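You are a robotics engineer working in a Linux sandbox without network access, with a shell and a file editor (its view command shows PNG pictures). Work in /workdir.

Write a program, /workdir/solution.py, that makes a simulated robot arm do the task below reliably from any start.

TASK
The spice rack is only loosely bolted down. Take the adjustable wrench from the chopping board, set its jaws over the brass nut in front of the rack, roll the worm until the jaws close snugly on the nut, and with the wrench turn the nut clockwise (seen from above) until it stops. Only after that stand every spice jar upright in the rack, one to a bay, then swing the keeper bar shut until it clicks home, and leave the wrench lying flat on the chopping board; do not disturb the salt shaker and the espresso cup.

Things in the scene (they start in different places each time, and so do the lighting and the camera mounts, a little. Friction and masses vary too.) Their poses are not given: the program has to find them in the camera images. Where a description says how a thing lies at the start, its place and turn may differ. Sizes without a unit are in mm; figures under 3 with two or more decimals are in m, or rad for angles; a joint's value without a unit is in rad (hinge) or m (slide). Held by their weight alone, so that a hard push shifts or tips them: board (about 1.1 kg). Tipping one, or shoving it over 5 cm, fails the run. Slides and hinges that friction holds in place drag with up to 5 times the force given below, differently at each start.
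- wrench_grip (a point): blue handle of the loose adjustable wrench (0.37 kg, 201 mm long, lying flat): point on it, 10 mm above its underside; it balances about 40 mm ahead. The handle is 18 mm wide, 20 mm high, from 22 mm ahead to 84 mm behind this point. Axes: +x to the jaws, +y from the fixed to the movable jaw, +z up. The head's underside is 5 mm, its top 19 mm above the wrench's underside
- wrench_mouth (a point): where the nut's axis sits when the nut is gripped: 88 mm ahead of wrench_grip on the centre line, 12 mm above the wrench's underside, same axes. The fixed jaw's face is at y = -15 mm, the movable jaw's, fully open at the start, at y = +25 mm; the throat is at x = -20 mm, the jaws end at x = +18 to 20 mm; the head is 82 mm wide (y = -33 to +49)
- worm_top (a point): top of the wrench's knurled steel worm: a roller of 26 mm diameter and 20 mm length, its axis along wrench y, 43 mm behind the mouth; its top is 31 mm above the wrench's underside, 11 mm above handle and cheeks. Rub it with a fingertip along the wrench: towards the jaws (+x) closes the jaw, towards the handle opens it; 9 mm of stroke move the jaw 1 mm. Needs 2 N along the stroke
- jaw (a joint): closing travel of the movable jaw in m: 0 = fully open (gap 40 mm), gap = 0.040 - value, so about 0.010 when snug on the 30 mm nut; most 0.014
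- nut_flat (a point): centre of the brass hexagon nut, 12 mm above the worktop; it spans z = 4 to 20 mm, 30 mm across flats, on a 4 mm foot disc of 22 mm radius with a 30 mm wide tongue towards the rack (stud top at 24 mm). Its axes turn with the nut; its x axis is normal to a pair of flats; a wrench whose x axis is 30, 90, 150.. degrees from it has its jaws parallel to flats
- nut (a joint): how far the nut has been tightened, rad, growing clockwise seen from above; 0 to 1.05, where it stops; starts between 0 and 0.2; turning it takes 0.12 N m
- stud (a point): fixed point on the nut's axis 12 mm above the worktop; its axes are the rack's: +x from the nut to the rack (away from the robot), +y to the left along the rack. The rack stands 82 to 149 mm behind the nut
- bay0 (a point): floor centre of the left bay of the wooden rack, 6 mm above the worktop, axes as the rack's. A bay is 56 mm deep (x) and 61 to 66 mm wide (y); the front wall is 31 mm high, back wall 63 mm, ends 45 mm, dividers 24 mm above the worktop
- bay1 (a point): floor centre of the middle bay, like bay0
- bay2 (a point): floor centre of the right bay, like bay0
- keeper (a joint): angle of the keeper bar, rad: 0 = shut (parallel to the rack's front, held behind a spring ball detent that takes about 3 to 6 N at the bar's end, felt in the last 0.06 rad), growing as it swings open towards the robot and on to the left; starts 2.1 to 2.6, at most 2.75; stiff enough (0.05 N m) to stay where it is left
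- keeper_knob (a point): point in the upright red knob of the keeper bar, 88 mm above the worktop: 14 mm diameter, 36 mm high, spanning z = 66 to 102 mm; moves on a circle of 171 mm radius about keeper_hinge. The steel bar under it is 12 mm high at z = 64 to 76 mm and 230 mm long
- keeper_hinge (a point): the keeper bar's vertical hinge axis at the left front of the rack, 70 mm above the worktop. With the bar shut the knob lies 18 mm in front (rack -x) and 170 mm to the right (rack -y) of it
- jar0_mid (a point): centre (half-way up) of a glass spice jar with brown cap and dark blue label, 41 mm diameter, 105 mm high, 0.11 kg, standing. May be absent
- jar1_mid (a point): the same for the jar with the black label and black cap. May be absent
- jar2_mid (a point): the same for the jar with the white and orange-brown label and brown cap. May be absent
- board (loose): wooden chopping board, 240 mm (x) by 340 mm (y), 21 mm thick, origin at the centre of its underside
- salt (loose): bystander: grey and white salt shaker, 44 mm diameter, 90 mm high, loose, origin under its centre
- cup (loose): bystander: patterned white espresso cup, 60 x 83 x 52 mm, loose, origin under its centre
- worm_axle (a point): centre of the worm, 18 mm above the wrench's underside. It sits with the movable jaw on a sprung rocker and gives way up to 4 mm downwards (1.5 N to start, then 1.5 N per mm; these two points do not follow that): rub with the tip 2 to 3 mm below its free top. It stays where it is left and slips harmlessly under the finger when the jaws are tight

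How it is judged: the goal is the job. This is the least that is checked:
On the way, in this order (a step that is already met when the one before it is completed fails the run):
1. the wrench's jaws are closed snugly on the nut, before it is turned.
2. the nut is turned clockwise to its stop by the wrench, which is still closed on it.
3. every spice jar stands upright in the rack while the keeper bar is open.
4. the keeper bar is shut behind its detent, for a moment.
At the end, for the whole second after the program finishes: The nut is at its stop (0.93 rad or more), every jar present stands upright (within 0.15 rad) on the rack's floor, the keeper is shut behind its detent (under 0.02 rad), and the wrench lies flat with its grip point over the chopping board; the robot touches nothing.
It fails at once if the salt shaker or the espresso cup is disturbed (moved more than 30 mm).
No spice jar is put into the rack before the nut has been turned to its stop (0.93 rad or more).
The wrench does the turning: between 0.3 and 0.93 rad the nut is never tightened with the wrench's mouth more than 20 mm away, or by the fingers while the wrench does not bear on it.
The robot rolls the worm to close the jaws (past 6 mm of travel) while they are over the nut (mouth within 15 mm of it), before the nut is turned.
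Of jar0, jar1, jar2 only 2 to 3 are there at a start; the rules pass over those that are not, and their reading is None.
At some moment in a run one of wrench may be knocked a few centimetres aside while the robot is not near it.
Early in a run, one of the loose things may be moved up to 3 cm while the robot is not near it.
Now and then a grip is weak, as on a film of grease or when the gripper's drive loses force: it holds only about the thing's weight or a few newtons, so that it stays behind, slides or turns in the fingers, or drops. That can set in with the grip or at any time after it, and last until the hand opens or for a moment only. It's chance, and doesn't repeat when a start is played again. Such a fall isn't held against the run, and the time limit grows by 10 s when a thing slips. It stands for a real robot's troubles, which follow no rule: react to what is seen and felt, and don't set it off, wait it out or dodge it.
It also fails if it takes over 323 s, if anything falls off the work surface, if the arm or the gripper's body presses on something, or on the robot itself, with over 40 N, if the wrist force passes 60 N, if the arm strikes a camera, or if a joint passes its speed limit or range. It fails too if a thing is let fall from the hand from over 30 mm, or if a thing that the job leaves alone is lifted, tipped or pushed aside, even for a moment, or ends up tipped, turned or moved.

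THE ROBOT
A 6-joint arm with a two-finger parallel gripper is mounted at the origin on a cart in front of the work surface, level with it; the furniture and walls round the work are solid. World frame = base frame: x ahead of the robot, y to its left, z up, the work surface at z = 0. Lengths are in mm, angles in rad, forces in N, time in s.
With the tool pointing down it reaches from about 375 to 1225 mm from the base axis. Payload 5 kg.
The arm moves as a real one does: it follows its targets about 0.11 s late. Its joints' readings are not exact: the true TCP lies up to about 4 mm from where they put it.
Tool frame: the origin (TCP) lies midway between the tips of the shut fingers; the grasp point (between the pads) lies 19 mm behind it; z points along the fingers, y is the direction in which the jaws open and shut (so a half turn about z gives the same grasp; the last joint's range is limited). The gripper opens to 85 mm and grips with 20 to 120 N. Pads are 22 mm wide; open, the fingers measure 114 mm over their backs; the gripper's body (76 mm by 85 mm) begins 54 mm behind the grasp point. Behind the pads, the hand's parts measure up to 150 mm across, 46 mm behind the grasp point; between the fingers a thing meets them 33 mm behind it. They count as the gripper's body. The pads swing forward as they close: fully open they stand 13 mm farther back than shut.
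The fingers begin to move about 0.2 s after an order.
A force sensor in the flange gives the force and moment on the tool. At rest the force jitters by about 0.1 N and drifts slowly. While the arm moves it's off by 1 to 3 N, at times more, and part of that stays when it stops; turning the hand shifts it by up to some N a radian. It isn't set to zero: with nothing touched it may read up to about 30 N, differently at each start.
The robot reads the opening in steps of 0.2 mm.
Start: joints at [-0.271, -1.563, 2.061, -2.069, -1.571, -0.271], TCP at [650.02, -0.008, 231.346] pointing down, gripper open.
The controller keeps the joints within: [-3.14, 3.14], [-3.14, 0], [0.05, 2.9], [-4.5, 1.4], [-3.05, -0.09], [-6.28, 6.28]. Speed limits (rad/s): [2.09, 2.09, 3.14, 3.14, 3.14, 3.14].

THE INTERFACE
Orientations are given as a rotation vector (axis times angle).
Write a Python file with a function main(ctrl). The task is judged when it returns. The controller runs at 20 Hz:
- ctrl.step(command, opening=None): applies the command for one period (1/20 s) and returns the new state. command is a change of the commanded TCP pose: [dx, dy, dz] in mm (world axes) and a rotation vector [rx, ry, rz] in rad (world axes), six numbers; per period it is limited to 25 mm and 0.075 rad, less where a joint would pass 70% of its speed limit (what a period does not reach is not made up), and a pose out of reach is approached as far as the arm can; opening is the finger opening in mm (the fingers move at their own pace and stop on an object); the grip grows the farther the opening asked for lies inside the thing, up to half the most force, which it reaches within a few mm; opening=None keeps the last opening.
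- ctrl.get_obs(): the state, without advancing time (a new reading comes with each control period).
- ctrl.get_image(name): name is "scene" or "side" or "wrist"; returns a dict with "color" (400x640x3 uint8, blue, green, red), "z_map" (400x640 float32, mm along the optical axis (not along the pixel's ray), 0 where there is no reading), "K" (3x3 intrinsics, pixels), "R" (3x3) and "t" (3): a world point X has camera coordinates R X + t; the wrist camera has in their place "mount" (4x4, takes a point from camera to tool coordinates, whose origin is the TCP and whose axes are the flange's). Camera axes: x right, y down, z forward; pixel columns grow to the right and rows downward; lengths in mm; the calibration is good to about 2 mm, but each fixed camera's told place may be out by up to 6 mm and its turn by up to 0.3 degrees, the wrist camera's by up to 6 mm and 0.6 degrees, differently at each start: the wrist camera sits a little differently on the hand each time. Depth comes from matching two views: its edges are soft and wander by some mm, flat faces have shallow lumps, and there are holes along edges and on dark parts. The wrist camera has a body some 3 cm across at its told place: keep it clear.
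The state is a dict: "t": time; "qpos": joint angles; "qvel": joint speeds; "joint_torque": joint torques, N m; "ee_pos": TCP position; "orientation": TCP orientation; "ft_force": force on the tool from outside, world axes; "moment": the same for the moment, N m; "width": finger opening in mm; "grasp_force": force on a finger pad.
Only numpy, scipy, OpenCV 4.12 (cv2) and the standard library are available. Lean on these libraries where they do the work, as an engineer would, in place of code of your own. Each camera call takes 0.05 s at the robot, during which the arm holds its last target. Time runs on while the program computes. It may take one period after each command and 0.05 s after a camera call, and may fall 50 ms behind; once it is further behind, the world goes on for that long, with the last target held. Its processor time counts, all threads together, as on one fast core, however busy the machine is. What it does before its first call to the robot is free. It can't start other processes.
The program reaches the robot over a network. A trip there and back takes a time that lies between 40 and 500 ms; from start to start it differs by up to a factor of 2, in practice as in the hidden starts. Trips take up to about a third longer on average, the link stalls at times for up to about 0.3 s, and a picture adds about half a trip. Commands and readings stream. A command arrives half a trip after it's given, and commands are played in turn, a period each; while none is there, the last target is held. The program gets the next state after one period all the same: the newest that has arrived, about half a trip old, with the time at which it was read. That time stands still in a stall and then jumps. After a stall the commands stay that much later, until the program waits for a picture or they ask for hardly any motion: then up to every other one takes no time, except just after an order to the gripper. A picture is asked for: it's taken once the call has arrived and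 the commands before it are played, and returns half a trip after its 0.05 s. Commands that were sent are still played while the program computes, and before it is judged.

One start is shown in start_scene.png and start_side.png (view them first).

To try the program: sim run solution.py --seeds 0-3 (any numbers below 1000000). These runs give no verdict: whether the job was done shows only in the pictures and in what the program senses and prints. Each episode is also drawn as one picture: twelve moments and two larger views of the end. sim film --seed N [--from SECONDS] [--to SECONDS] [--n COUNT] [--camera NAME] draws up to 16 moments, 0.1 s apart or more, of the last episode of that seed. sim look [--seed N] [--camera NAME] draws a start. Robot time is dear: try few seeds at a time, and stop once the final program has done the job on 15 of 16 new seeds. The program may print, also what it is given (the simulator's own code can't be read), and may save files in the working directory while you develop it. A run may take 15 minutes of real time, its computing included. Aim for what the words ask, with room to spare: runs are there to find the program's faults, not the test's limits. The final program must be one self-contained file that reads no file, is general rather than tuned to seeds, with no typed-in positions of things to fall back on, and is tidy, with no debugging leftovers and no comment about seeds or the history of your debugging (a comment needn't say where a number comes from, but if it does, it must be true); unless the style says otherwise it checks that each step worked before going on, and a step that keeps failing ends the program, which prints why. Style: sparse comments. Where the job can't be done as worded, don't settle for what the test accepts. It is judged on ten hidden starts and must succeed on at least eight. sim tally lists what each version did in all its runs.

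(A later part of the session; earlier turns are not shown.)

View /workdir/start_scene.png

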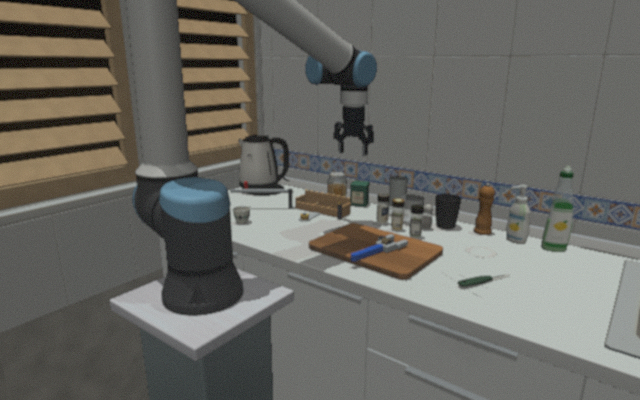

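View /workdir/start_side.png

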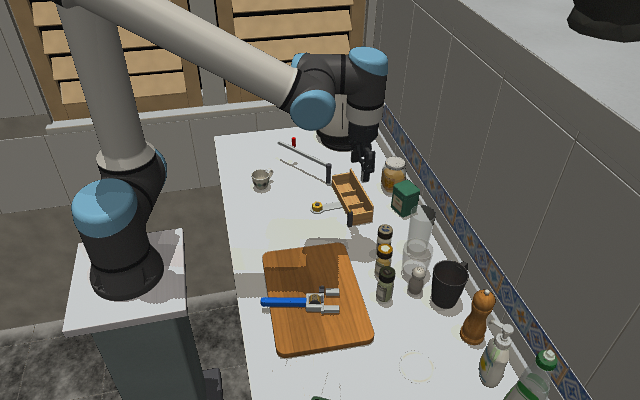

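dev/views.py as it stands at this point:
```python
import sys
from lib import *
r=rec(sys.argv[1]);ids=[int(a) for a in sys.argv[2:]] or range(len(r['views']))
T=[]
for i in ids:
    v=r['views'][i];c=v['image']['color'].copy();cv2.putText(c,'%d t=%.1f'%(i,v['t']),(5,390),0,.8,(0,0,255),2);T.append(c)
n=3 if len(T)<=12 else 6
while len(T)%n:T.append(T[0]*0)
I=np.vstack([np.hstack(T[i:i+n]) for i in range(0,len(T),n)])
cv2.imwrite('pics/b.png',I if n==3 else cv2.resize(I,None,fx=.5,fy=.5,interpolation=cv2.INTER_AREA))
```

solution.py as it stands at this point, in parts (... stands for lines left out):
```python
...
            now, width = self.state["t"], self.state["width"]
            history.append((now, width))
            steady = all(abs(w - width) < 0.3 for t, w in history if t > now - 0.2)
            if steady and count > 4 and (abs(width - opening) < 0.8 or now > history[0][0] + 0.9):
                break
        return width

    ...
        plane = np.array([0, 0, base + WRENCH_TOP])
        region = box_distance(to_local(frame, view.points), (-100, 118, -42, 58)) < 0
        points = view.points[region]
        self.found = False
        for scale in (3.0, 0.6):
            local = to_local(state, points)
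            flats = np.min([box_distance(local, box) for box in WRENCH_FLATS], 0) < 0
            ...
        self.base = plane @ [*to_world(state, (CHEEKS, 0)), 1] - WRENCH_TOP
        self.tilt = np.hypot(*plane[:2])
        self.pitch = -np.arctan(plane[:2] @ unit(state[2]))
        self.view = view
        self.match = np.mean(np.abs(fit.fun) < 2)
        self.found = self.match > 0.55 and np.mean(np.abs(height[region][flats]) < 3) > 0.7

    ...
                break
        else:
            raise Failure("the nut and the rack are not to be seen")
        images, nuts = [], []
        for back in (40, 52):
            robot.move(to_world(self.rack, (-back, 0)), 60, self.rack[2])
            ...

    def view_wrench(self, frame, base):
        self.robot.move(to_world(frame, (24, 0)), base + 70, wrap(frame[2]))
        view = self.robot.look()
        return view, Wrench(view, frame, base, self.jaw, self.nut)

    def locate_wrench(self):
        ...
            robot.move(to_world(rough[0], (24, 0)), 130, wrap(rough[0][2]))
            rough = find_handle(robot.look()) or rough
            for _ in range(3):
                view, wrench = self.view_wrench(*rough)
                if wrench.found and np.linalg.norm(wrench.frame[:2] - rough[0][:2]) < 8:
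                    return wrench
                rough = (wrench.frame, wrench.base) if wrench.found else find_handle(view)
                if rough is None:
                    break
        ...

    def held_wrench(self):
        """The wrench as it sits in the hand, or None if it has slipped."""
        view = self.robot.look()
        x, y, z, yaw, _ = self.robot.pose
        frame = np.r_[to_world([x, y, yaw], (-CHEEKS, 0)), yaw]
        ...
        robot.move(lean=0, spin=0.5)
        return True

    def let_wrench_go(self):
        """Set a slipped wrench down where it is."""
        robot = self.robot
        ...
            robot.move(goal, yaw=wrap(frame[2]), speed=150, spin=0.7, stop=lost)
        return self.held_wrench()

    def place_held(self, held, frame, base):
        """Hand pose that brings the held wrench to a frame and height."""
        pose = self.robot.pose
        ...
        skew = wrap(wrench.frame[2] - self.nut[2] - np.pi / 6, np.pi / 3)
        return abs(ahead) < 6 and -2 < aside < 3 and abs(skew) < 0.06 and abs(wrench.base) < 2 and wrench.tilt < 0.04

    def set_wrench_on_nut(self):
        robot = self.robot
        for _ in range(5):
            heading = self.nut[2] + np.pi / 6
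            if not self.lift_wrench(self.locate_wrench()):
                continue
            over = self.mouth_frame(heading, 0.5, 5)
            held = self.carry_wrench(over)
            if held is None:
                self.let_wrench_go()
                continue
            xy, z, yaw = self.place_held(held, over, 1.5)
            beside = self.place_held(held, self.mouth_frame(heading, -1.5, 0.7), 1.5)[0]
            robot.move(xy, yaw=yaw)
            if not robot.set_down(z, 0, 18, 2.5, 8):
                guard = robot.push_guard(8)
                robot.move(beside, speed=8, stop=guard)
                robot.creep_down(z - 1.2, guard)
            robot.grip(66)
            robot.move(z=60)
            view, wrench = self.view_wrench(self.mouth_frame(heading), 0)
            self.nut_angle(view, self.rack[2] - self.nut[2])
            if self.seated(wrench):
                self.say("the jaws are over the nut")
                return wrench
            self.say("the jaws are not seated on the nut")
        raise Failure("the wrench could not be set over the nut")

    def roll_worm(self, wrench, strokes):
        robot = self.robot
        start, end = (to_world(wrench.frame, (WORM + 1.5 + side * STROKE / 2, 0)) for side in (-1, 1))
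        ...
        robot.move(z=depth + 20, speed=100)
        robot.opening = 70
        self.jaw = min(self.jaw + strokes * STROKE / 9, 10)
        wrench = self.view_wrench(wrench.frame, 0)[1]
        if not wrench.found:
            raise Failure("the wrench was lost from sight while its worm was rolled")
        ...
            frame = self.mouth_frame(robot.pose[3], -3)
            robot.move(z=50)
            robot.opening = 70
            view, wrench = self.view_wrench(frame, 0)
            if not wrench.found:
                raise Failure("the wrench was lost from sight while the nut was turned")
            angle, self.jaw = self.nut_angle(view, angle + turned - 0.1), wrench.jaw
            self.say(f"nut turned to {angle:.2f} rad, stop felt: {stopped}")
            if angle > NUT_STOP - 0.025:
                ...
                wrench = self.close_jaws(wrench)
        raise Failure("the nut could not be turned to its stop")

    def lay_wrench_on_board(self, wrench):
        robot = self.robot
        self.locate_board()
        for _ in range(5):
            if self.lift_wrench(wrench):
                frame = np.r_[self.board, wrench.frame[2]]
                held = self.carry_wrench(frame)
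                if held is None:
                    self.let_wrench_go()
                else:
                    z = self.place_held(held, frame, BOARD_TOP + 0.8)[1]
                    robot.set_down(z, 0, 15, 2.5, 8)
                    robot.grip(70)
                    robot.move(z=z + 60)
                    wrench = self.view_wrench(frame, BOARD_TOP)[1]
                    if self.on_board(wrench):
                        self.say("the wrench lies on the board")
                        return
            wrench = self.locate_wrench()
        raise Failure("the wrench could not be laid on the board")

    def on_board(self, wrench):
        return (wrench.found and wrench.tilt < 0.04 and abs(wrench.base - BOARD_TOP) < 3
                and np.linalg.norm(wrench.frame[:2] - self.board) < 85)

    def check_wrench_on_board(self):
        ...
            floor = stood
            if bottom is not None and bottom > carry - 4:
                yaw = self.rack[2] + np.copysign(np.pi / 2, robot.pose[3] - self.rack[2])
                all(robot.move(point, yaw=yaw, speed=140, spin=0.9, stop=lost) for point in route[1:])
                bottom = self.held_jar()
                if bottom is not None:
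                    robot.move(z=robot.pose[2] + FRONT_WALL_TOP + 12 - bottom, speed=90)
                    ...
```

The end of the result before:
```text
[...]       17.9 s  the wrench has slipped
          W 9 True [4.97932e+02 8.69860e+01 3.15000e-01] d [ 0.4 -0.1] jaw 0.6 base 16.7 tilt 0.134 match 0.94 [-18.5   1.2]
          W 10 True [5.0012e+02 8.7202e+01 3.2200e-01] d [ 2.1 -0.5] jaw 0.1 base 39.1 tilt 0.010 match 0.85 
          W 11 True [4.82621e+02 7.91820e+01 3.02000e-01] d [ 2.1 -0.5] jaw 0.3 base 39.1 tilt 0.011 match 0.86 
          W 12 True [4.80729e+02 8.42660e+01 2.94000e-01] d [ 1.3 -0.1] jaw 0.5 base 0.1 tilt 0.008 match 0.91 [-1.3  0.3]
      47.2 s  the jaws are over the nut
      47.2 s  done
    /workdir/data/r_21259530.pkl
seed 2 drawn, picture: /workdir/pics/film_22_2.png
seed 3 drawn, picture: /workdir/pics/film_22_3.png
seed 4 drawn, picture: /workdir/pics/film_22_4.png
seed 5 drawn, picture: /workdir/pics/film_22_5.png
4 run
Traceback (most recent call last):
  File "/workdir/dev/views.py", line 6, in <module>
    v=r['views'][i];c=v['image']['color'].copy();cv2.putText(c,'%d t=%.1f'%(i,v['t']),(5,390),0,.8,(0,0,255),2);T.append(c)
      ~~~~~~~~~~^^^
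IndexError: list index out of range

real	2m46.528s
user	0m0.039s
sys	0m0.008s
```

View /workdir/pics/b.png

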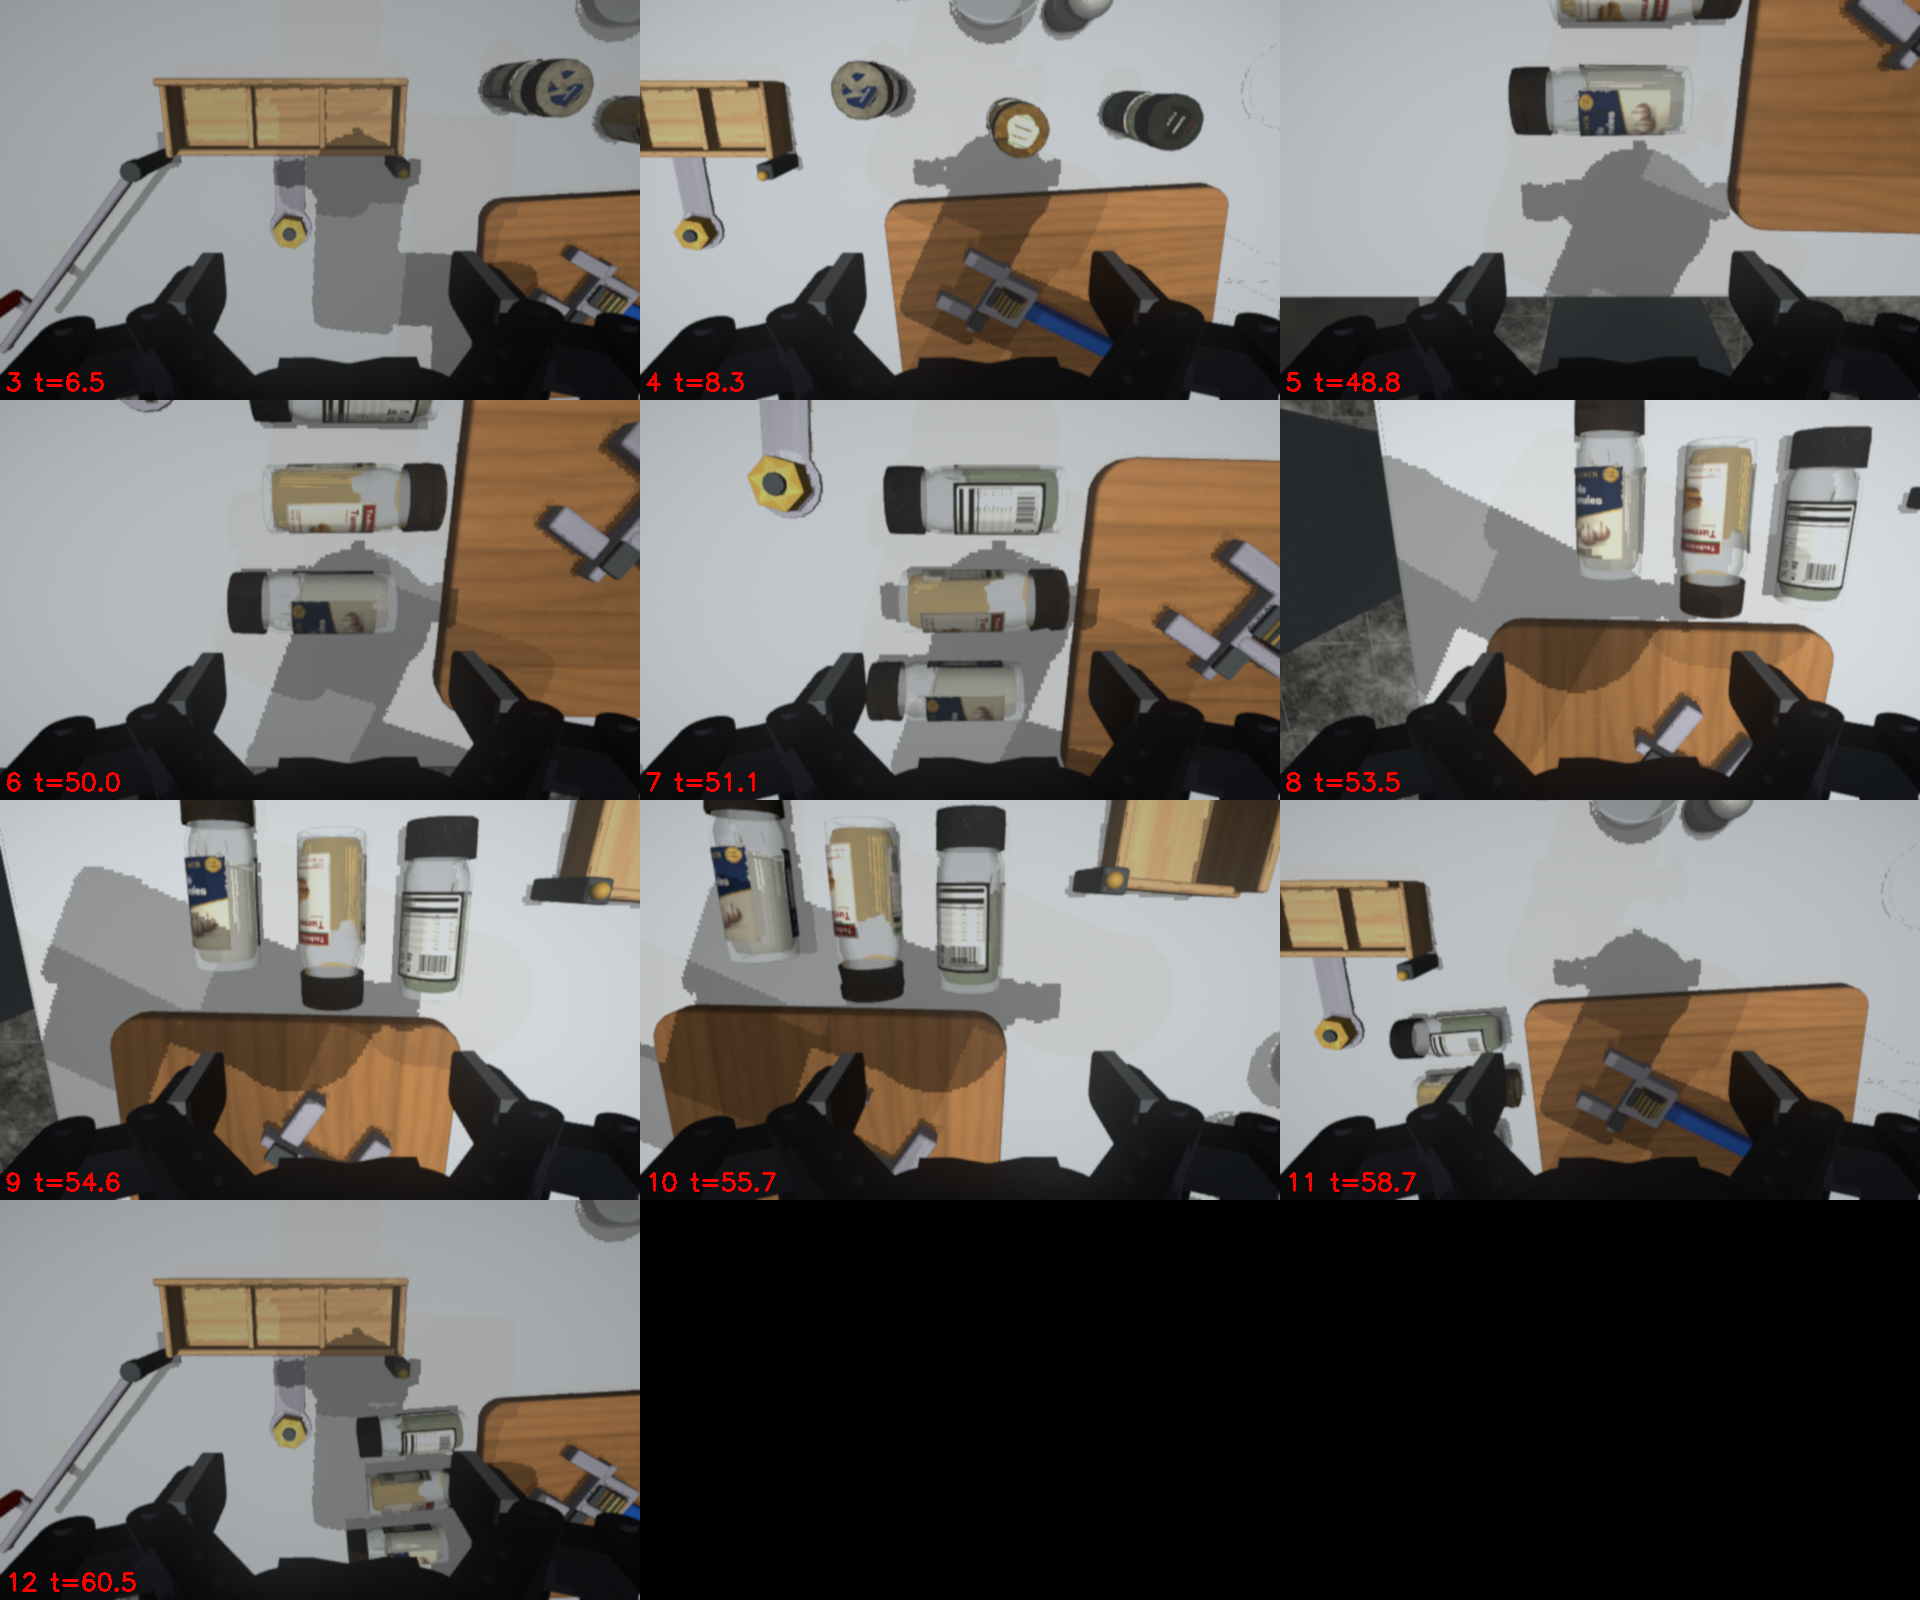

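```bash
cd /workdir; python3 - <<'E'
s=open('solution.py').read()
def rep(a,b):
    global s
    assert s.count(a)==1,(s.count(a),a);s=s.replace(a,b)
def sec(a,b,new):
    global s
    i=s.index(a);j=s.index(b,i);s=s[:i]+new+s[j:]
sec("    def let_wrench_go","    def place_held",'''    def holds_wrench(self):
        return self.robot.state["width"] > CHEEK_WIDTH - 4

    def let_wrench_go(self, relocate):
        """Set down a wrench that sits badly in the hand, if need be on the nearest flat place."""
        robot = self.robot
        if self.holds_wrench():
            if relocate:
                spots = [to_world(self.rack, (-100, -70)), self.board]
                robot.move(z=robot.pose[2] + 10, speed=50)
                robot.move(min(spots, key=lambda s: np.linalg.norm(s - robot.pose[:2])), speed=100)
            rest = robot.resting_force()
            robot.creep_down(4, lambda: robot.force[2] - rest[2] > 4, lead=1.0)
        robot.grip(CHEEK_WIDTH + 10)
        robot.move(z=robot.pose[2] + 70)

    def fetch_wrench(self, wrench, frame):
        """Bring the wrench to above a frame, keeping in front of the rack; None if it does not get there."""
        robot = self.robot
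        if not self.lift_wrench(wrench):
            return None
        if self.held_wrench() is None:
            self.let_wrench_go(relocate=wrench.tilt > 0.04)
            return None
        goal, yaw = to_world(frame, (CHEEKS, 0)), wrap(frame[2])
        here, there = to_local(self.rack, robot.pose), to_local(self.rack, goal)
        if here[1] < there[1] - 100:
            corner, corner_yaw = (min(here[0], there[0]), here[1]), yaw
        else:
            corner, corner_yaw = (here[0], there[1]), None
        for xy, heading in ((to_world(self.rack, corner), corner_yaw), (goal, yaw)):
            if not robot.move(xy, yaw=heading, speed=150, spin=0.7, stop=lambda: not self.holds_wrench()):
                break
        held = self.held_wrench()
        if held is None:
            self.let_wrench_go(relocate=False)
        return held

''')
sec("    def set_wrench_on_nut","    def roll_worm",'''    def set_wrench_on_nut(self):
        robot = self.robot
        for _ in range(5):
            held = self.fetch_wrench(self.locate_wrench(), self.mouth_frame(self.nut[2] + np.pi / 6, 0.5, 5))
            if held is None:
                continue
            self.nut_angle(held.view, self.rack[2] - self.nut[2])
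            heading = self.nut[2] + np.pi / 6
            # Come down with the nut midway between the jaws, then slide the fixed jaw up to it.
            xy, z, yaw = self.place_held(held, self.mouth_frame(heading, 0.5, 5), 1.5)
            beside = self.place_held(held, self.mouth_frame(heading, -1.5, 0.7), 1.5)[0]
            robot.move(xy, yaw=yaw)
            if not robot.set_down(z, 0, 18, 2.5, 8):
                guard = robot.push_guard(8)
                robot.move(beside, speed=8, stop=guard)
                robot.creep_down(z - 1.2, guard)
            robot.grip(66)
            robot.move(z=60)
            wrench = self.view_wrench(self.mouth_frame(heading), 0)
            if self.seated(wrench):
                self.say("the jaws are over the nut")
                return wrench
            self.say("the jaws are not seated on the nut")
        raise Failure("the wrench could not be set over the nut")

''')
sec("    def lay_wrench_on_board","    def on_board",'''    def lay_wrench_on_board(self, wrench):
        robot = self.robot
        self.locate_board()
        for _ in range(5):
            frame = np.r_[self.board, wrench.frame[2]]
            held = self.fetch_wrench(wrench, frame)
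            if held is None:
                wrench = self.locate_wrench()
            else:
                robot.set_down(self.place_held(held, frame, BOARD_TOP + 0.8)[1], 0, 15, 2.5, 8)
                robot.grip(70)
                robot.move(z=robot.pose[2] + 60)
                wrench = self.view_wrench(frame, BOARD_TOP)
                wrench = wrench if wrench.found else self.locate_wrench()
            if self.on_board(wrench):
                self.say("the wrench lies on the board")
                return
        raise Failure("the wrench could not be laid on the board")

''')
rep("np.linalg.norm(wrench.frame[:2] - self.board) < 85","np.linalg.norm(wrench.frame[:2] - self.board) < 65")
rep('''        view = self.robot.look()
        return view, Wrench(view, frame, base, self.jaw, self.nut)''','''        return Wrench(self.robot.look(), frame, base, self.jaw, self.nut)''')
rep("        self.view = view\n","")
rep("        self.found = False\n","        self.view, self.found = view, False\n")
rep("view, wrench = self.view_wrench(*rough)","wrench = self.view_wrench(*rough)")
rep("else find_handle(view)","else find_handle(wrench.view)")
rep("self.view_wrench(wrench.frame, 0)[1]","self.view_wrench(wrench.frame, 0)")
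rep("view, wrench = self.view_wrench(frame, 0)","wrench = self.view_wrench(frame, 0)")
rep("self.nut_angle(view, angle + turned","self.nut_angle(wrench.view, angle + turned")
rep('''            if steady and count > 4 and (abs(width - opening) < 0.8 or now > history[0][0] + 0.9):
                break''','''            answered = abs(width - opening) < 0.5 or abs(width - history[0][1]) > 3 or now > history[0][0] + 1.2
            if steady and answered and count > 4:
                break''')
rep('''                all(robot.move(point, yaw=yaw, speed=140, spin=0.9, stop=lost) for point in route[1:])
''','''                for point in route[1:]:
                    if not robot.move(point, yaw=yaw, speed=140, spin=0.9, stop=lost):
                        break
''')
rep("        images, nuts = [], []","        nuts = []")
open('solution.py','w').write(s)
E
sed -n '/^class Job/,$p' solution.py; python3 dev/views.py data/r_20955208.pkl 10 11 12 13 14 15 16 17 18
```

View /workdir/pics/b.png

```text
class Job:
    def __init__(self, ctrl):
        self.robot = Robot(ctrl)
        self.rack = self.nut = self.board = None
        self.jaw = self.grip_depth = 0.0

    def say(self, text):
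        print(f"{self.robot.state['t']:6.1f} s  {text}")

    def run(self):
        self.survey()
        wrench = self.close_jaws(self.set_wrench_on_nut())
        self.lay_wrench_on_board(self.turn_nut(wrench))
        self.check_nut()
        self.rack_jars()
        self.shut_keeper()
        self.check_wrench_on_board()

    def locate_board(self):
        for name in ("side", "scene"):
            centre = find_board(self.robot.fixed_view(name))
            if centre is not None:
                self.board = centre
                return
        if self.board is None:
            raise Failure("the chopping board is not to be seen")

    def survey(self):
        robot = self.robot
        robot.opening = 0
        self.locate_board()
        start, errors = robot.pose[:2], []
        for shift in ((-50, 70), (-110, 70), (-50, 160), (0, 0)):
            robot.move(start + shift)
            robot.grip(0)
            image = robot.wrist_image()
            errors.append(fingertip_error(image))
            robot.mount_error = np.median(errors, 0)
            self.rack = find_rack(robot.look(image))
            if self.rack is not None:
                break
        else:
            raise Failure("the nut and the rack are not to be seen")
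        nuts = []
        for back in (40, 52):
            robot.move(to_world(self.rack, (-back, 0)), 60, self.rack[2])
            image = robot.wrist_image()
            errors.append(fingertip_error(image))
            robot.mount_error = np.median(errors, 0)
            nut = fit_nut(robot.look(image), self.rack[:2])
            nuts.append(np.r_[nut[:2], self.rack[2] - 0.1 + wrap(nut[2] - self.rack[2] + 0.1, np.pi / 3)])
        self.nut = np.mean(nuts, 0)
        self.rack[:2] = self.nut[:2]
        self.say(f"nut at {self.nut[:2].round(1)}, tightened {self.rack[2] - self.nut[2]:.2f} rad")

    def view_wrench(self, frame, base):
        self.robot.move(to_world(frame, (24, 0)), base + 70, wrap(frame[2]))
        return Wrench(self.robot.look(), frame, base, self.jaw, self.nut)

    def locate_wrench(self):
        robot = self.robot
        robot.opening = 70
        for name in ("side", "scene", "side", "scene"):
            robot.move(z=max(robot.pose[2], 130))
            rough = find_handle(robot.fixed_view(name)) or find_handle(robot.look())
            if rough is None:
                robot.move(self.board, 250, 0)
                continue
            robot.move(to_world(rough[0], (24, 0)), 130, wrap(rough[0][2]))
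            rough = find_handle(robot.look()) or rough
            for _ in range(3):
                wrench = self.view_wrench(*rough)
                if wrench.found and np.linalg.norm(wrench.frame[:2] - rough[0][:2]) < 8:
                    return wrench
                rough = (wrench.frame, wrench.base) if wrench.found else find_handle(wrench.view)
                if rough is None:
                    break
        raise Failure("the wrench is not to be found")

    def held_wrench(self):
        """The wrench as it sits in the hand, or None if it has slipped."""
        view = self.robot.look()
        x, y, z, yaw, _ = self.robot.pose
        frame = np.r_[to_world([x, y, yaw], (-CHEEKS, 0)), yaw]
        wrench = Wrench(view, frame, z - self.grip_depth, self.jaw)
        if wrench.found and wrench.tilt < 0.035 and abs(z - self.grip_depth - wrench.base) < 2.5:
            return wrench
        self.say("the wrench has slipped")
        return None

    def lift_wrench(self, wrench):
        """Take the wrench by the cheeks of its worm, where it balances."""
        robot = self.robot
        spot, yaw = to_world(wrench.frame, (CHEEKS, 0)), wrap(wrench.frame[2])
        lean = wrench.pitch if wrench.tilt > 0.04 else 0.0
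        around = wrench.surroundings()
        for opening, depth in ((66, 2), (54, 2), (54, 6), (54, 10)):
            if hand_clearance(around, np.r_[spot, wrench.base + depth + 3, yaw, lean], opening) > 1.5:
                break
        else:
            raise Failure("there is no room for the fingers beside the wrench")
        robot.opening = opening
        robot.move(spot + 40 * np.tan(lean) * unit(yaw), wrench.base + depth + 40, yaw, lean)
        robot.grip(opening)
        held = robot.move(spot, wrench.base + depth, speed=60, stop=robot.push_guard(12))
        if held:
            robot.settle()
            held = abs(robot.grip(CHEEK_WIDTH - 8) - CHEEK_WIDTH) < 4
        if not held:
            self.say("the fingers missed the wrench")
            robot.grip(opening)
            robot.move(z=wrench.base + 70)
            robot.move(lean=0)
            return False
        self.grip_depth = depth
        robot.move(z=max(WRENCH_CARRY, wrench.base + 10 + 100 * abs(lean)) + depth, speed=50)
        robot.move(lean=0, spin=0.5)
        return True

    def holds_wrench(self):
        return self.robot.state["width"] > CHEEK_WIDTH - 4

    def let_wrench_go(self, relocate):
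        """Set down a wrench that sits badly in the hand, if need be on the nearest flat place."""
        robot = self.robot
        if self.holds_wrench():
            if relocate:
                spots = [to_world(self.rack, (-100, -70)), self.board]
                robot.move(z=robot.pose[2] + 10, speed=50)
                robot.move(min(spots, key=lambda s: np.linalg.norm(s - robot.pose[:2])), speed=100)
            rest = robot.resting_force()
            robot.creep_down(4, lambda: robot.force[2] - rest[2] > 4, lead=1.0)
        robot.grip(CHEEK_WIDTH + 10)
        robot.move(z=robot.pose[2] + 70)

    def fetch_wrench(self, wrench, frame):
        """Bring the wrench to above a frame, keeping in front of the rack; None if it does not get there."""
        robot = self.robot
        if not self.lift_wrench(wrench):
            return None
        if self.held_wrench() is None:
            self.let_wrench_go(relocate=wrench.tilt > 0.04)
            return None
        goal, yaw = to_world(frame, (CHEEKS, 0)), wrap(frame[2])
        here, there = to_local(self.rack, robot.pose), to_local(self.rack, goal)
        if here[1] < there[1] - 100:
            corner, corner_yaw = (min(here[0], there[0]), here[1]), yaw
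        else:
            corner, corner_yaw = (here[0], there[1]), None
        for xy, heading in ((to_world(self.rack, corner), corner_yaw), (goal, yaw)):
            if not robot.move(xy, yaw=heading, speed=150, spin=0.7, stop=lambda: not self.holds_wrench()):
                break
        held = self.held_wrench()
        if held is None:
            self.let_wrench_go(relocate=False)
        return held

    def place_held(self, held, frame, base):
        """Hand pose that brings the held wrench to a frame and height."""
        pose = self.robot.pose
        return to_world(frame, to_local(held.frame, pose)), base + pose[2] - held.base, pose[3] + wrap(frame[2] - held.frame[2])

    def mouth_frame(self, heading, ahead=0.0, aside=0.0):
        """Wrench frame that has the nut's axis at (ahead, aside) of the mouth."""
        return np.r_[to_world([*self.nut[:2], heading], (-MOUTH - ahead, -aside)), heading]

    def seated(self, wrench):
        if not wrench.found:
            return False
        ahead, aside = to_local(wrench.frame, self.nut) - [MOUTH, 0]
        skew = wrap(wrench.frame[2] - self.nut[2] - np.pi / 6, np.pi / 3)
        return abs(ahead) < 6 and -2 < aside < 3 and abs(skew) < 0.06 and abs(wrench.base) < 2 and wrench.tilt < 0.04

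    def set_wrench_on_nut(self):
        robot = self.robot
        for _ in range(5):
            held = self.fetch_wrench(self.locate_wrench(), self.mouth_frame(self.nut[2] + np.pi / 6, 0.5, 5))
            if held is None:
                continue
            self.nut_angle(held.view, self.rack[2] - self.nut[2])
            heading = self.nut[2] + np.pi / 6
            # Come down with the nut midway between the jaws, then slide the fixed jaw up to it.
            xy, z, yaw = self.place_held(held, self.mouth_frame(heading, 0.5, 5), 1.5)
            beside = self.place_held(held, self.mouth_frame(heading, -1.5, 0.7), 1.5)[0]
            robot.move(xy, yaw=yaw)
            if not robot.set_down(z, 0, 18, 2.5, 8):
                guard = robot.push_guard(8)
                robot.move(beside, speed=8, stop=guard)
                robot.creep_down(z - 1.2, guard)
            robot.grip(66)
            robot.move(z=60)
            wrench = self.view_wrench(self.mouth_frame(heading), 0)
            if self.seated(wrench):
                self.say("the jaws are over the nut")
                return wrench
            self.say("the jaws are not seated on the nut")
        raise Failure("the wrench could not be set over the nut")

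    def roll_worm(self, wrench, strokes):
        robot = self.robot
        start, end = (to_world(wrench.frame, (WORM + 1.5 + side * STROKE / 2, 0)) for side in (-1, 1))
        robot.grip(0)
        robot.move(to_world(wrench.frame, (WORM, 0)), WORM_TOP + 20, wrap(wrench.frame[2]))
        robot.move(z=WORM_TOP + 1.5, speed=80)
        rest = robot.resting_force()
        if not robot.creep_down(WORM_TOP - 6, lambda: robot.force[2] - rest[2] > 3.5):
            raise Failure("the fingertips do not feel the worm")
        pressed = (robot.resting_force()[2] - rest[2] - 1.5) / 1.5
        depth = robot.pose[2] + np.clip(pressed, 0, 4) - 2.6
        for _ in range(strokes):
            robot.move(z=depth + 6, speed=50)
            robot.move(start, speed=100)
            robot.move(z=depth, speed=40)
            robot.step()
            robot.move(end, speed=35)
            robot.step()
        robot.move(z=depth + 20, speed=100)
        robot.opening = 70
        self.jaw = min(self.jaw + strokes * STROKE / 9, 10)
        wrench = self.view_wrench(wrench.frame, 0)
        if not wrench.found:
            raise Failure("the wrench was lost from sight while its worm was rolled")
        self.jaw = wrench.jaw
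        self.say(f"jaw travel {self.jaw:.1f} mm")
        return wrench

    def close_jaws(self, wrench):
        for _ in range(4):
            before = self.jaw
            wrench = self.roll_worm(wrench, int(np.ceil(max(10 - self.jaw, 0) * 9 / STROKE)) + 1)
            if self.jaw > 10.2 or (self.jaw > 9.3 and self.jaw - before < 0.4):
                return wrench
        raise Failure("the jaws do not close snugly on the nut")

    def swing(self, pivot, free, margin, limit, lead):
        """Push what lies between the fingers round a pivot: `free` rad briskly, then by feel to its stop."""
        robot = self.robot
        sense = np.sign(margin)
        radius = np.linalg.norm(robot.pose[:2] - pivot)

        def arc(angle):
            # Rising a little keeps the pads' friction from pressing the thing down.
            start = robot.pose
            return lambda share: np.r_[pivot + rot2(angle * share) @ (start[:2] - pivot),
                                       start[2:] + share * np.array([abs(angle), angle, 0])]

        def resistance():
            outward = (robot.pose[:2] - pivot) / radius
            return sense * (robot.force - rest)[:2] @ [outward[1], -outward[0]]

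        rest = robot.resting_force()
        if sense * free > 0:
            if not robot.follow(arc(free), abs(free) / 0.35 / DT, lambda: resistance() > 22):
                return False
            rest = robot.resting_force()
        stopped = robot.creep(arc(margin), abs(margin) * radius, lambda: resistance() > limit, lead)
        robot.follow(arc(-sense * lead / radius), 3)
        return stopped

    def nut_angle(self, view, expected):
        nut = fit_nut(view, self.nut[:2])
        angle = expected + wrap(self.rack[2] - nut[2] - expected, np.pi / 3)
        self.nut[2] = self.rack[2] - angle
        return angle

    def turn_nut(self, wrench):
        robot = self.robot
        angle = self.rack[2] - self.nut[2]
        for _ in range(4):
            robot.opening = 36
            robot.move(to_world(wrench.frame, (-40, 0)), 40, wrap(wrench.frame[2]))
            robot.grip(36)
            robot.move(z=4, speed=60, stop=robot.push_guard(12))
            robot.settle()
            robot.grip(19.5)
            # The jaws ride over the nut's corners a few newtons past the stop.
            left = NUT_STOP - angle
            stopped = self.swing(self.nut[:2], 0.03 - left if left > 0.1 else 0, -0.17, 3 if left > 0.1 else 8, 1.8)
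            robot.grip(36)
            turned = wrench.frame[2] - robot.pose[3]
            frame = self.mouth_frame(robot.pose[3], -3)
            robot.move(z=50)
            robot.opening = 70
            wrench = self.view_wrench(frame, 0)
            if not wrench.found:
                raise Failure("the wrench was lost from sight while the nut was turned")
            angle, self.jaw = self.nut_angle(wrench.view, angle + turned - 0.1), wrench.jaw
            self.say(f"nut turned to {angle:.2f} rad, stop felt: {stopped}")
            if angle > NUT_STOP - 0.025:
                return wrench
            if self.jaw < 9.8:
                wrench = self.close_jaws(wrench)
        raise Failure("the nut could not be turned to its stop")

    def lay_wrench_on_board(self, wrench):
        robot = self.robot
        self.locate_board()
        for _ in range(5):
            frame = np.r_[self.board, wrench.frame[2]]
            held = self.fetch_wrench(wrench, frame)
            if held is None:
                wrench = self.locate_wrench()
            else:
                robot.set_down(self.place_held(held, frame, BOARD_TOP + 0.8)[1], 0, 15, 2.5, 8)
                robot.grip(70)
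                robot.move(z=robot.pose[2] + 60)
                wrench = self.view_wrench(frame, BOARD_TOP)
                wrench = wrench if wrench.found else self.locate_wrench()
            if self.on_board(wrench):
                self.say("the wrench lies on the board")
                return
        raise Failure("the wrench could not be laid on the board")

    def on_board(self, wrench):
        return (wrench.found and wrench.tilt < 0.04 and abs(wrench.base - BOARD_TOP) < 3
                and np.linalg.norm(wrench.frame[:2] - self.board) < 65)

    def check_wrench_on_board(self):
        self.robot.move(z=220)
        self.locate_board()
        wrench = self.locate_wrench()
        if not self.on_board(wrench):
            self.lay_wrench_on_board(wrench)
        self.robot.move(z=150)
        self.robot.settle()

    def check_nut(self):
        robot = self.robot
        robot.move(to_world(self.rack, (-45, 0)), 90, self.rack[2])
        robot.move(z=60)
        angle = self.nut_angle(robot.look(), NUT_STOP)
        self.say(f"nut at {angle:.2f} rad")
        if angle < 0.95:
            raise Failure("the nut has come back from its stop")

    def survey_jars(self, expected):
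        """Caps of the upright jars, obstacle points and the views; looks farther afield if a jar is short."""
        robot = self.robot
        robot.opening = 85
        robot.move(z=max(robot.pose[2], 170))
        usual = sorted(to_world(self.rack, [(85, -40), (85, -280)]), key=lambda s: np.linalg.norm(s - robot.pose[:2]))
        views, seen = [], []
        for spot in [*usual, *to_world(self.rack, [(-70, -110), (-50, 40), (100, -160)])]:
            robot.move(spot, 240, self.rack[2], speed=350, spin=1.3)
            views.append(robot.look())
            seen += [(np.linalg.norm(cap[:2] - views[-1].eye[:2]), cap) for cap in find_jars(views[-1])]
            caps = []
            for _, cap in sorted(seen, key=lambda item: item[0]):
                if all(np.linalg.norm(cap[:2] - other[:2]) > 25 for other in caps):
                    caps.append(cap)
            if len(views) >= len(usual) and len(caps) >= expected:
                break
        return caps, np.vstack([obstacle_points(view) for view in views]), views

    def bay_of(self, cap):
        for index, bay in enumerate(BAYS):
            if np.abs(to_local(self.rack, cap) - bay).max() < 17 and abs(cap[2] - JAR_HEIGHT - BAY_FLOOR) < 3:
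                return index
        return None

    def rack_jars(self):
        total = 2
        caps, obstacles, views = self.survey_jars(total)
        fixed = obstacles
        for cap in caps:
            fixed = without(fixed, cap)
        known = cKDTree(fixed)
        for _ in range(10):
            total = max(total, len(caps))
            filled = {self.bay_of(cap) for cap in caps} - {None}
            self.say(f"{len(filled)} of {total} jars in the rack")
            if len(filled) == total:
                return
            if len(caps) < total:
                self.stand_jar_up(known, caps, obstacles, views)
            else:
                free = [index for index in range(3) if index not in filled]
                bay = BAYS[free[len(filled) - total]]
                waiting = [cap for cap in caps if self.bay_of(cap) is None]
                self.move_jar(min(waiting, key=lambda c: np.linalg.norm(to_local(self.rack, c) - bay)), bay, obstacles)
            caps, obstacles, views = self.survey_jars(total)
        raise Failure("the jars could not all be stood in the rack")

    def held_jar(self):
        """Height of the held jar's bottom, or None if the jar has left the hand."""
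        view = self.robot.look()
        pose = self.robot.pose
        top = view.z[view.near(pose, JAR_RADIUS + 4) & (view.z > pose[2] + 6)]
        return np.percentile(top, 70) - JAR_HEIGHT if len(top) > 300 else None

    def take_jar(self, cap, obstacles):
        """Close the fingers on an upright jar, turned to where there is room."""
        robot = self.robot
        across = self.rack[2] + np.pi / 2
        robot.opening = JAR_OPENING
        robot.move(cap[:2] - 25 * unit(across), cap[2] + 80, across, spin=1.3)
        view = robot.look()
        cap = next((c for c in find_jars(view) if np.linalg.norm(c[:2] - cap[:2]) < 10), None)
        if cap is None:
            return False
        around = without(np.vstack([obstacles, obstacle_points(view, 40)]), cap)
        around = around[np.linalg.norm(around[:, :2] - cap[:2], axis=1) < 130][::2]
        options = [(min(hand_clearance(around, np.r_[cap[:2], z, yaw, 0], JAR_OPENING), 12), z, yaw)
                   for z in cap[2] - JAR_HEIGHT + JAR_GRIP + np.array([0, 14])
                   for yaw in across + np.arange(-12, 4) * np.pi / 12]
        room, z, yaw = max(options, key=lambda o: o[0] - o[1] / 4 - abs(o[2] - across))
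        if room < 1:
            raise Failure("there is no room for the fingers beside a jar")
        robot.move(cap[:2], yaw=yaw)
        robot.move(z=cap[2] + 10)
        if not robot.move(z=z, speed=70, stop=robot.push_guard(8)):
            return False
        robot.settle()
        return robot.grip(JAR_SQUEEZE) > JAR_SQUEEZE + 0.3

    def move_jar(self, cap, bay, obstacles):
        """Carry a jar low along the front of the rack and in over its front wall."""
        robot = self.robot
        obstacles = without(obstacles, cap)
        gate = (LANE, 0.85 * bay[1])
        start = to_local(self.rack, cap)
        routes = [to_world(self.rack, [start, *via, gate]) for via in ([], [(LANE, -150)], [(LANE, start[1])])]
        route = min(routes, key=lambda r: route_height(obstacles, r) + np.linalg.norm(np.diff(r, axis=0), axis=1).sum() / 50)
        stood = cap[2] - JAR_HEIGHT
        carry = max(route_height(obstacles, route), stood + 8)

        def lost():
            return robot.state["grasp_force"] < 0.2

        if not self.take_jar(cap, obstacles):
            self.say("the fingers missed the jar")
        else:
            robot.move(z=robot.pose[2] + carry - stood, speed=90)
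            bottom = self.held_jar()
            floor = stood
            if bottom is not None and bottom > carry - 4:
                yaw = self.rack[2] + np.copysign(np.pi / 2, robot.pose[3] - self.rack[2])
                for point in route[1:]:
                    if not robot.move(point, yaw=yaw, speed=140, spin=0.9, stop=lost):
                        break
                bottom = self.held_jar()
                if bottom is not None:
                    robot.move(z=robot.pose[2] + FRONT_WALL_TOP + 12 - bottom, speed=90)
                    robot.move(to_world(self.rack, bay), speed=110, stop=lost)
                    bottom, floor = self.held_jar(), BAY_FLOOR
            if bottom is None or bottom < min(carry, FRONT_WALL_TOP + 12) - 4:
                self.say("the jar has slipped")
            if bottom is not None:
                robot.set_down(robot.pose[2] - bottom + floor + 0.5, 2, 30, 3, 4)
        robot.grip(JAR_OPENING - 6)
        robot.move(z=max(robot.pose[2] + 60, 170), speed=150)

    def stand_jar_up(self, known, caps, obstacles, views):
        """Stand a fallen jar on the open worktop; one that lies flat is first laid there crosswise."""
        robot = self.robot

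        def search(views):
            return next(filter(None, (find_fallen_jar(view, known, caps) for view in views)), None)

        jar = search(views)
        if jar is None:
            raise Failure("a jar is missing")
        crosswise = self.rack[2] + np.pi / 2
        for _ in range(3):
            yaw = crosswise + wrap(np.arctan2(jar[1][1], jar[1][0]) + np.pi - crosswise)
            robot.opening = 85
            robot.move(z=max(robot.pose[2], 180))
            robot.move(jar[0][:2] - 15 * unit(yaw), 180, yaw)
            view = robot.look()
            jar = search([view])
            if jar is None:
                return
            centre, axis = jar
            yaw = crosswise + wrap(np.arctan2(axis[1], axis[0]) + np.pi - crosswise)
            tilt = np.arccos(axis[2])
            self.say(f"a jar lies tilted by {tilt:.2f} rad")
            obstacles = np.vstack([obstacles, obstacle_points(view)])
            along = np.clip((obstacles - centre) @ axis, -JAR_HEIGHT / 2 + 10, JAR_HEIGHT / 2 - 10)
            apart = np.linalg.norm(obstacles - centre - along[:, None] * axis, axis=1) > JAR_RADIUS + 12
            obstacles = np.vstack([obstacles[apart], known.data])
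            spots = to_world(self.rack, [(x, y) for x in (-40, -60, -80) for y in range(-140, 1, 20)])
            yard = max(spots, key=lambda s: box_distance(to_local([*s, crosswise], obstacles), (-55, 55, -45, 45)).min())
            laid_out = np.linalg.norm(centre[:2] - yard) < 70 and abs(yaw - crosswise) < 0.5 and abs(axis[2]) < 0.2
            upright = tilt < 1.0 or laid_out
            lean = -np.pi / 4 if laid_out else 0.0
            self.regrip_jar(centre, axis, yaw, lean, upright, yard, obstacles)
            if upright:
                return
            jar = np.r_[yard, JAR_RADIUS], np.r_[-unit(crosswise), 0]

    def regrip_jar(self, centre, axis, yaw, lean, upright, yard, obstacles):
        robot = self.robot
        fingers = attitude([0, 0, 0, yaw, lean]).apply([0, 0, 1])
        around = obstacles[np.linalg.norm(obstacles - centre, axis=1) < 200][::2]
        options = [(min(hand_clearance(around, np.r_[centre + along * axis + past * fingers, yaw, lean], opening), 6),
                    along, past, opening)
                   for along in ((22, 29, 36) if upright else (-36, -18, 0, 18, 36))
                   for past in (12, 5) for opening in (JAR_OPENING, 48)]
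        room, along, past, opening = max(options, key=lambda o: o[0] - abs(o[1]) / 30 + o[2] / 8 + o[3] / 20)
        if room < 1.5:
            raise Failure("there is no room for the fingers beside a fallen jar")
        tips = centre + along * axis + past * fingers
        robot.opening = opening
        start = tips - 45 * fingers
        robot.move(start[:2], yaw=yaw, lean=lean)
        robot.move(z=start[2], speed=150)
        robot.grip(opening)
        reached = robot.move(tips[:2], tips[2], speed=20, stop=robot.push_guard(5))
        robot.settle()
        if reached and robot.grip(JAR_SQUEEZE - 3) > JAR_SQUEEZE - 2:
            near_yard = np.linalg.norm(centre[:2] - yard) < 70
            lean += np.arccos(axis[2]) - (0 if upright else np.pi / 2)
            crosswise = self.rack[2] + np.pi / 2
            robot.move(z=tips[2] + 15, speed=40)
            robot.move(z=110 if near_yard else 200, speed=150)
            fingers = attitude([0, 0, 0, crosswise, lean]).apply([0, 0, 1])
            held = np.r_[yard, JAR_HEIGHT / 2 + along] if upright else np.r_[yard - along * unit(crosswise), JAR_RADIUS]
            tips = held + past * fingers
            robot.move(tips[:2], yaw=crosswise, lean=lean, speed=180, spin=0.9)
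            robot.move(z=tips[2] + 14, speed=120)
            robot.set_down(tips[2] + 2, 6, 15, 2, 3)
        robot.grip(opening)
        back = robot.pose[:3] - 70 * fingers
        robot.move(back[:2], back[2], speed=100)
        robot.move(z=190)
        robot.move(lean=0)

    def locate_knob(self, angle, height):
        """The knob's place and the keeper's angle, looked for from above an expected angle."""
        hinge = to_world(self.rack, HINGE)
        shut = self.rack[2] + np.arctan2(KNOB_SHUT[1], KNOB_SHUT[0])
        self.robot.move(hinge + (np.hypot(*KNOB_SHUT) + 25) * unit(shut - angle), height, shut - angle + np.pi)
        knob = find_knob(self.robot.look())
        if knob is None:
            raise Failure("the keeper's knob is not to be seen")
        return knob, angle + wrap(shut - np.arctan2(*(knob - hinge)[::-1]) - angle)

    def shut_keeper(self):
        robot = self.robot
        hinge = to_world(self.rack, HINGE)
        robot.opening = 60
        knob, angle = self.locate_knob(self.locate_knob(2.35, 240)[1], 150)
        for _ in range(3):
            robot.opening = 26
            yaw = robot.pose[3] + wrap(np.arctan2(*(hinge - knob)[::-1]) - robot.pose[3])
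            robot.move(knob, 118, yaw)
            robot.grip(26)
            robot.move(z=85, speed=60, stop=robot.push_guard(10))
            robot.settle()
            robot.grip(16)
            stopped = self.swing(hinge, angle - 0.07, 0.14, 15, 0.9)
            robot.grip(22)
            robot.move(z=150)
            robot.opening = 60
            knob, angle = self.locate_knob(angle + yaw - robot.pose[3], 150)
            self.say(f"keeper at {angle:.3f} rad, stop felt: {stopped}")
            if stopped and angle < 0.02:
                return
        raise Failure("the keeper does not shut")


def main(ctrl):
    job = Job(ctrl)
    try:
        job.run()
        job.say("done")
    except Failure as failure:
        job.say(f"stopped: {failure}")
```

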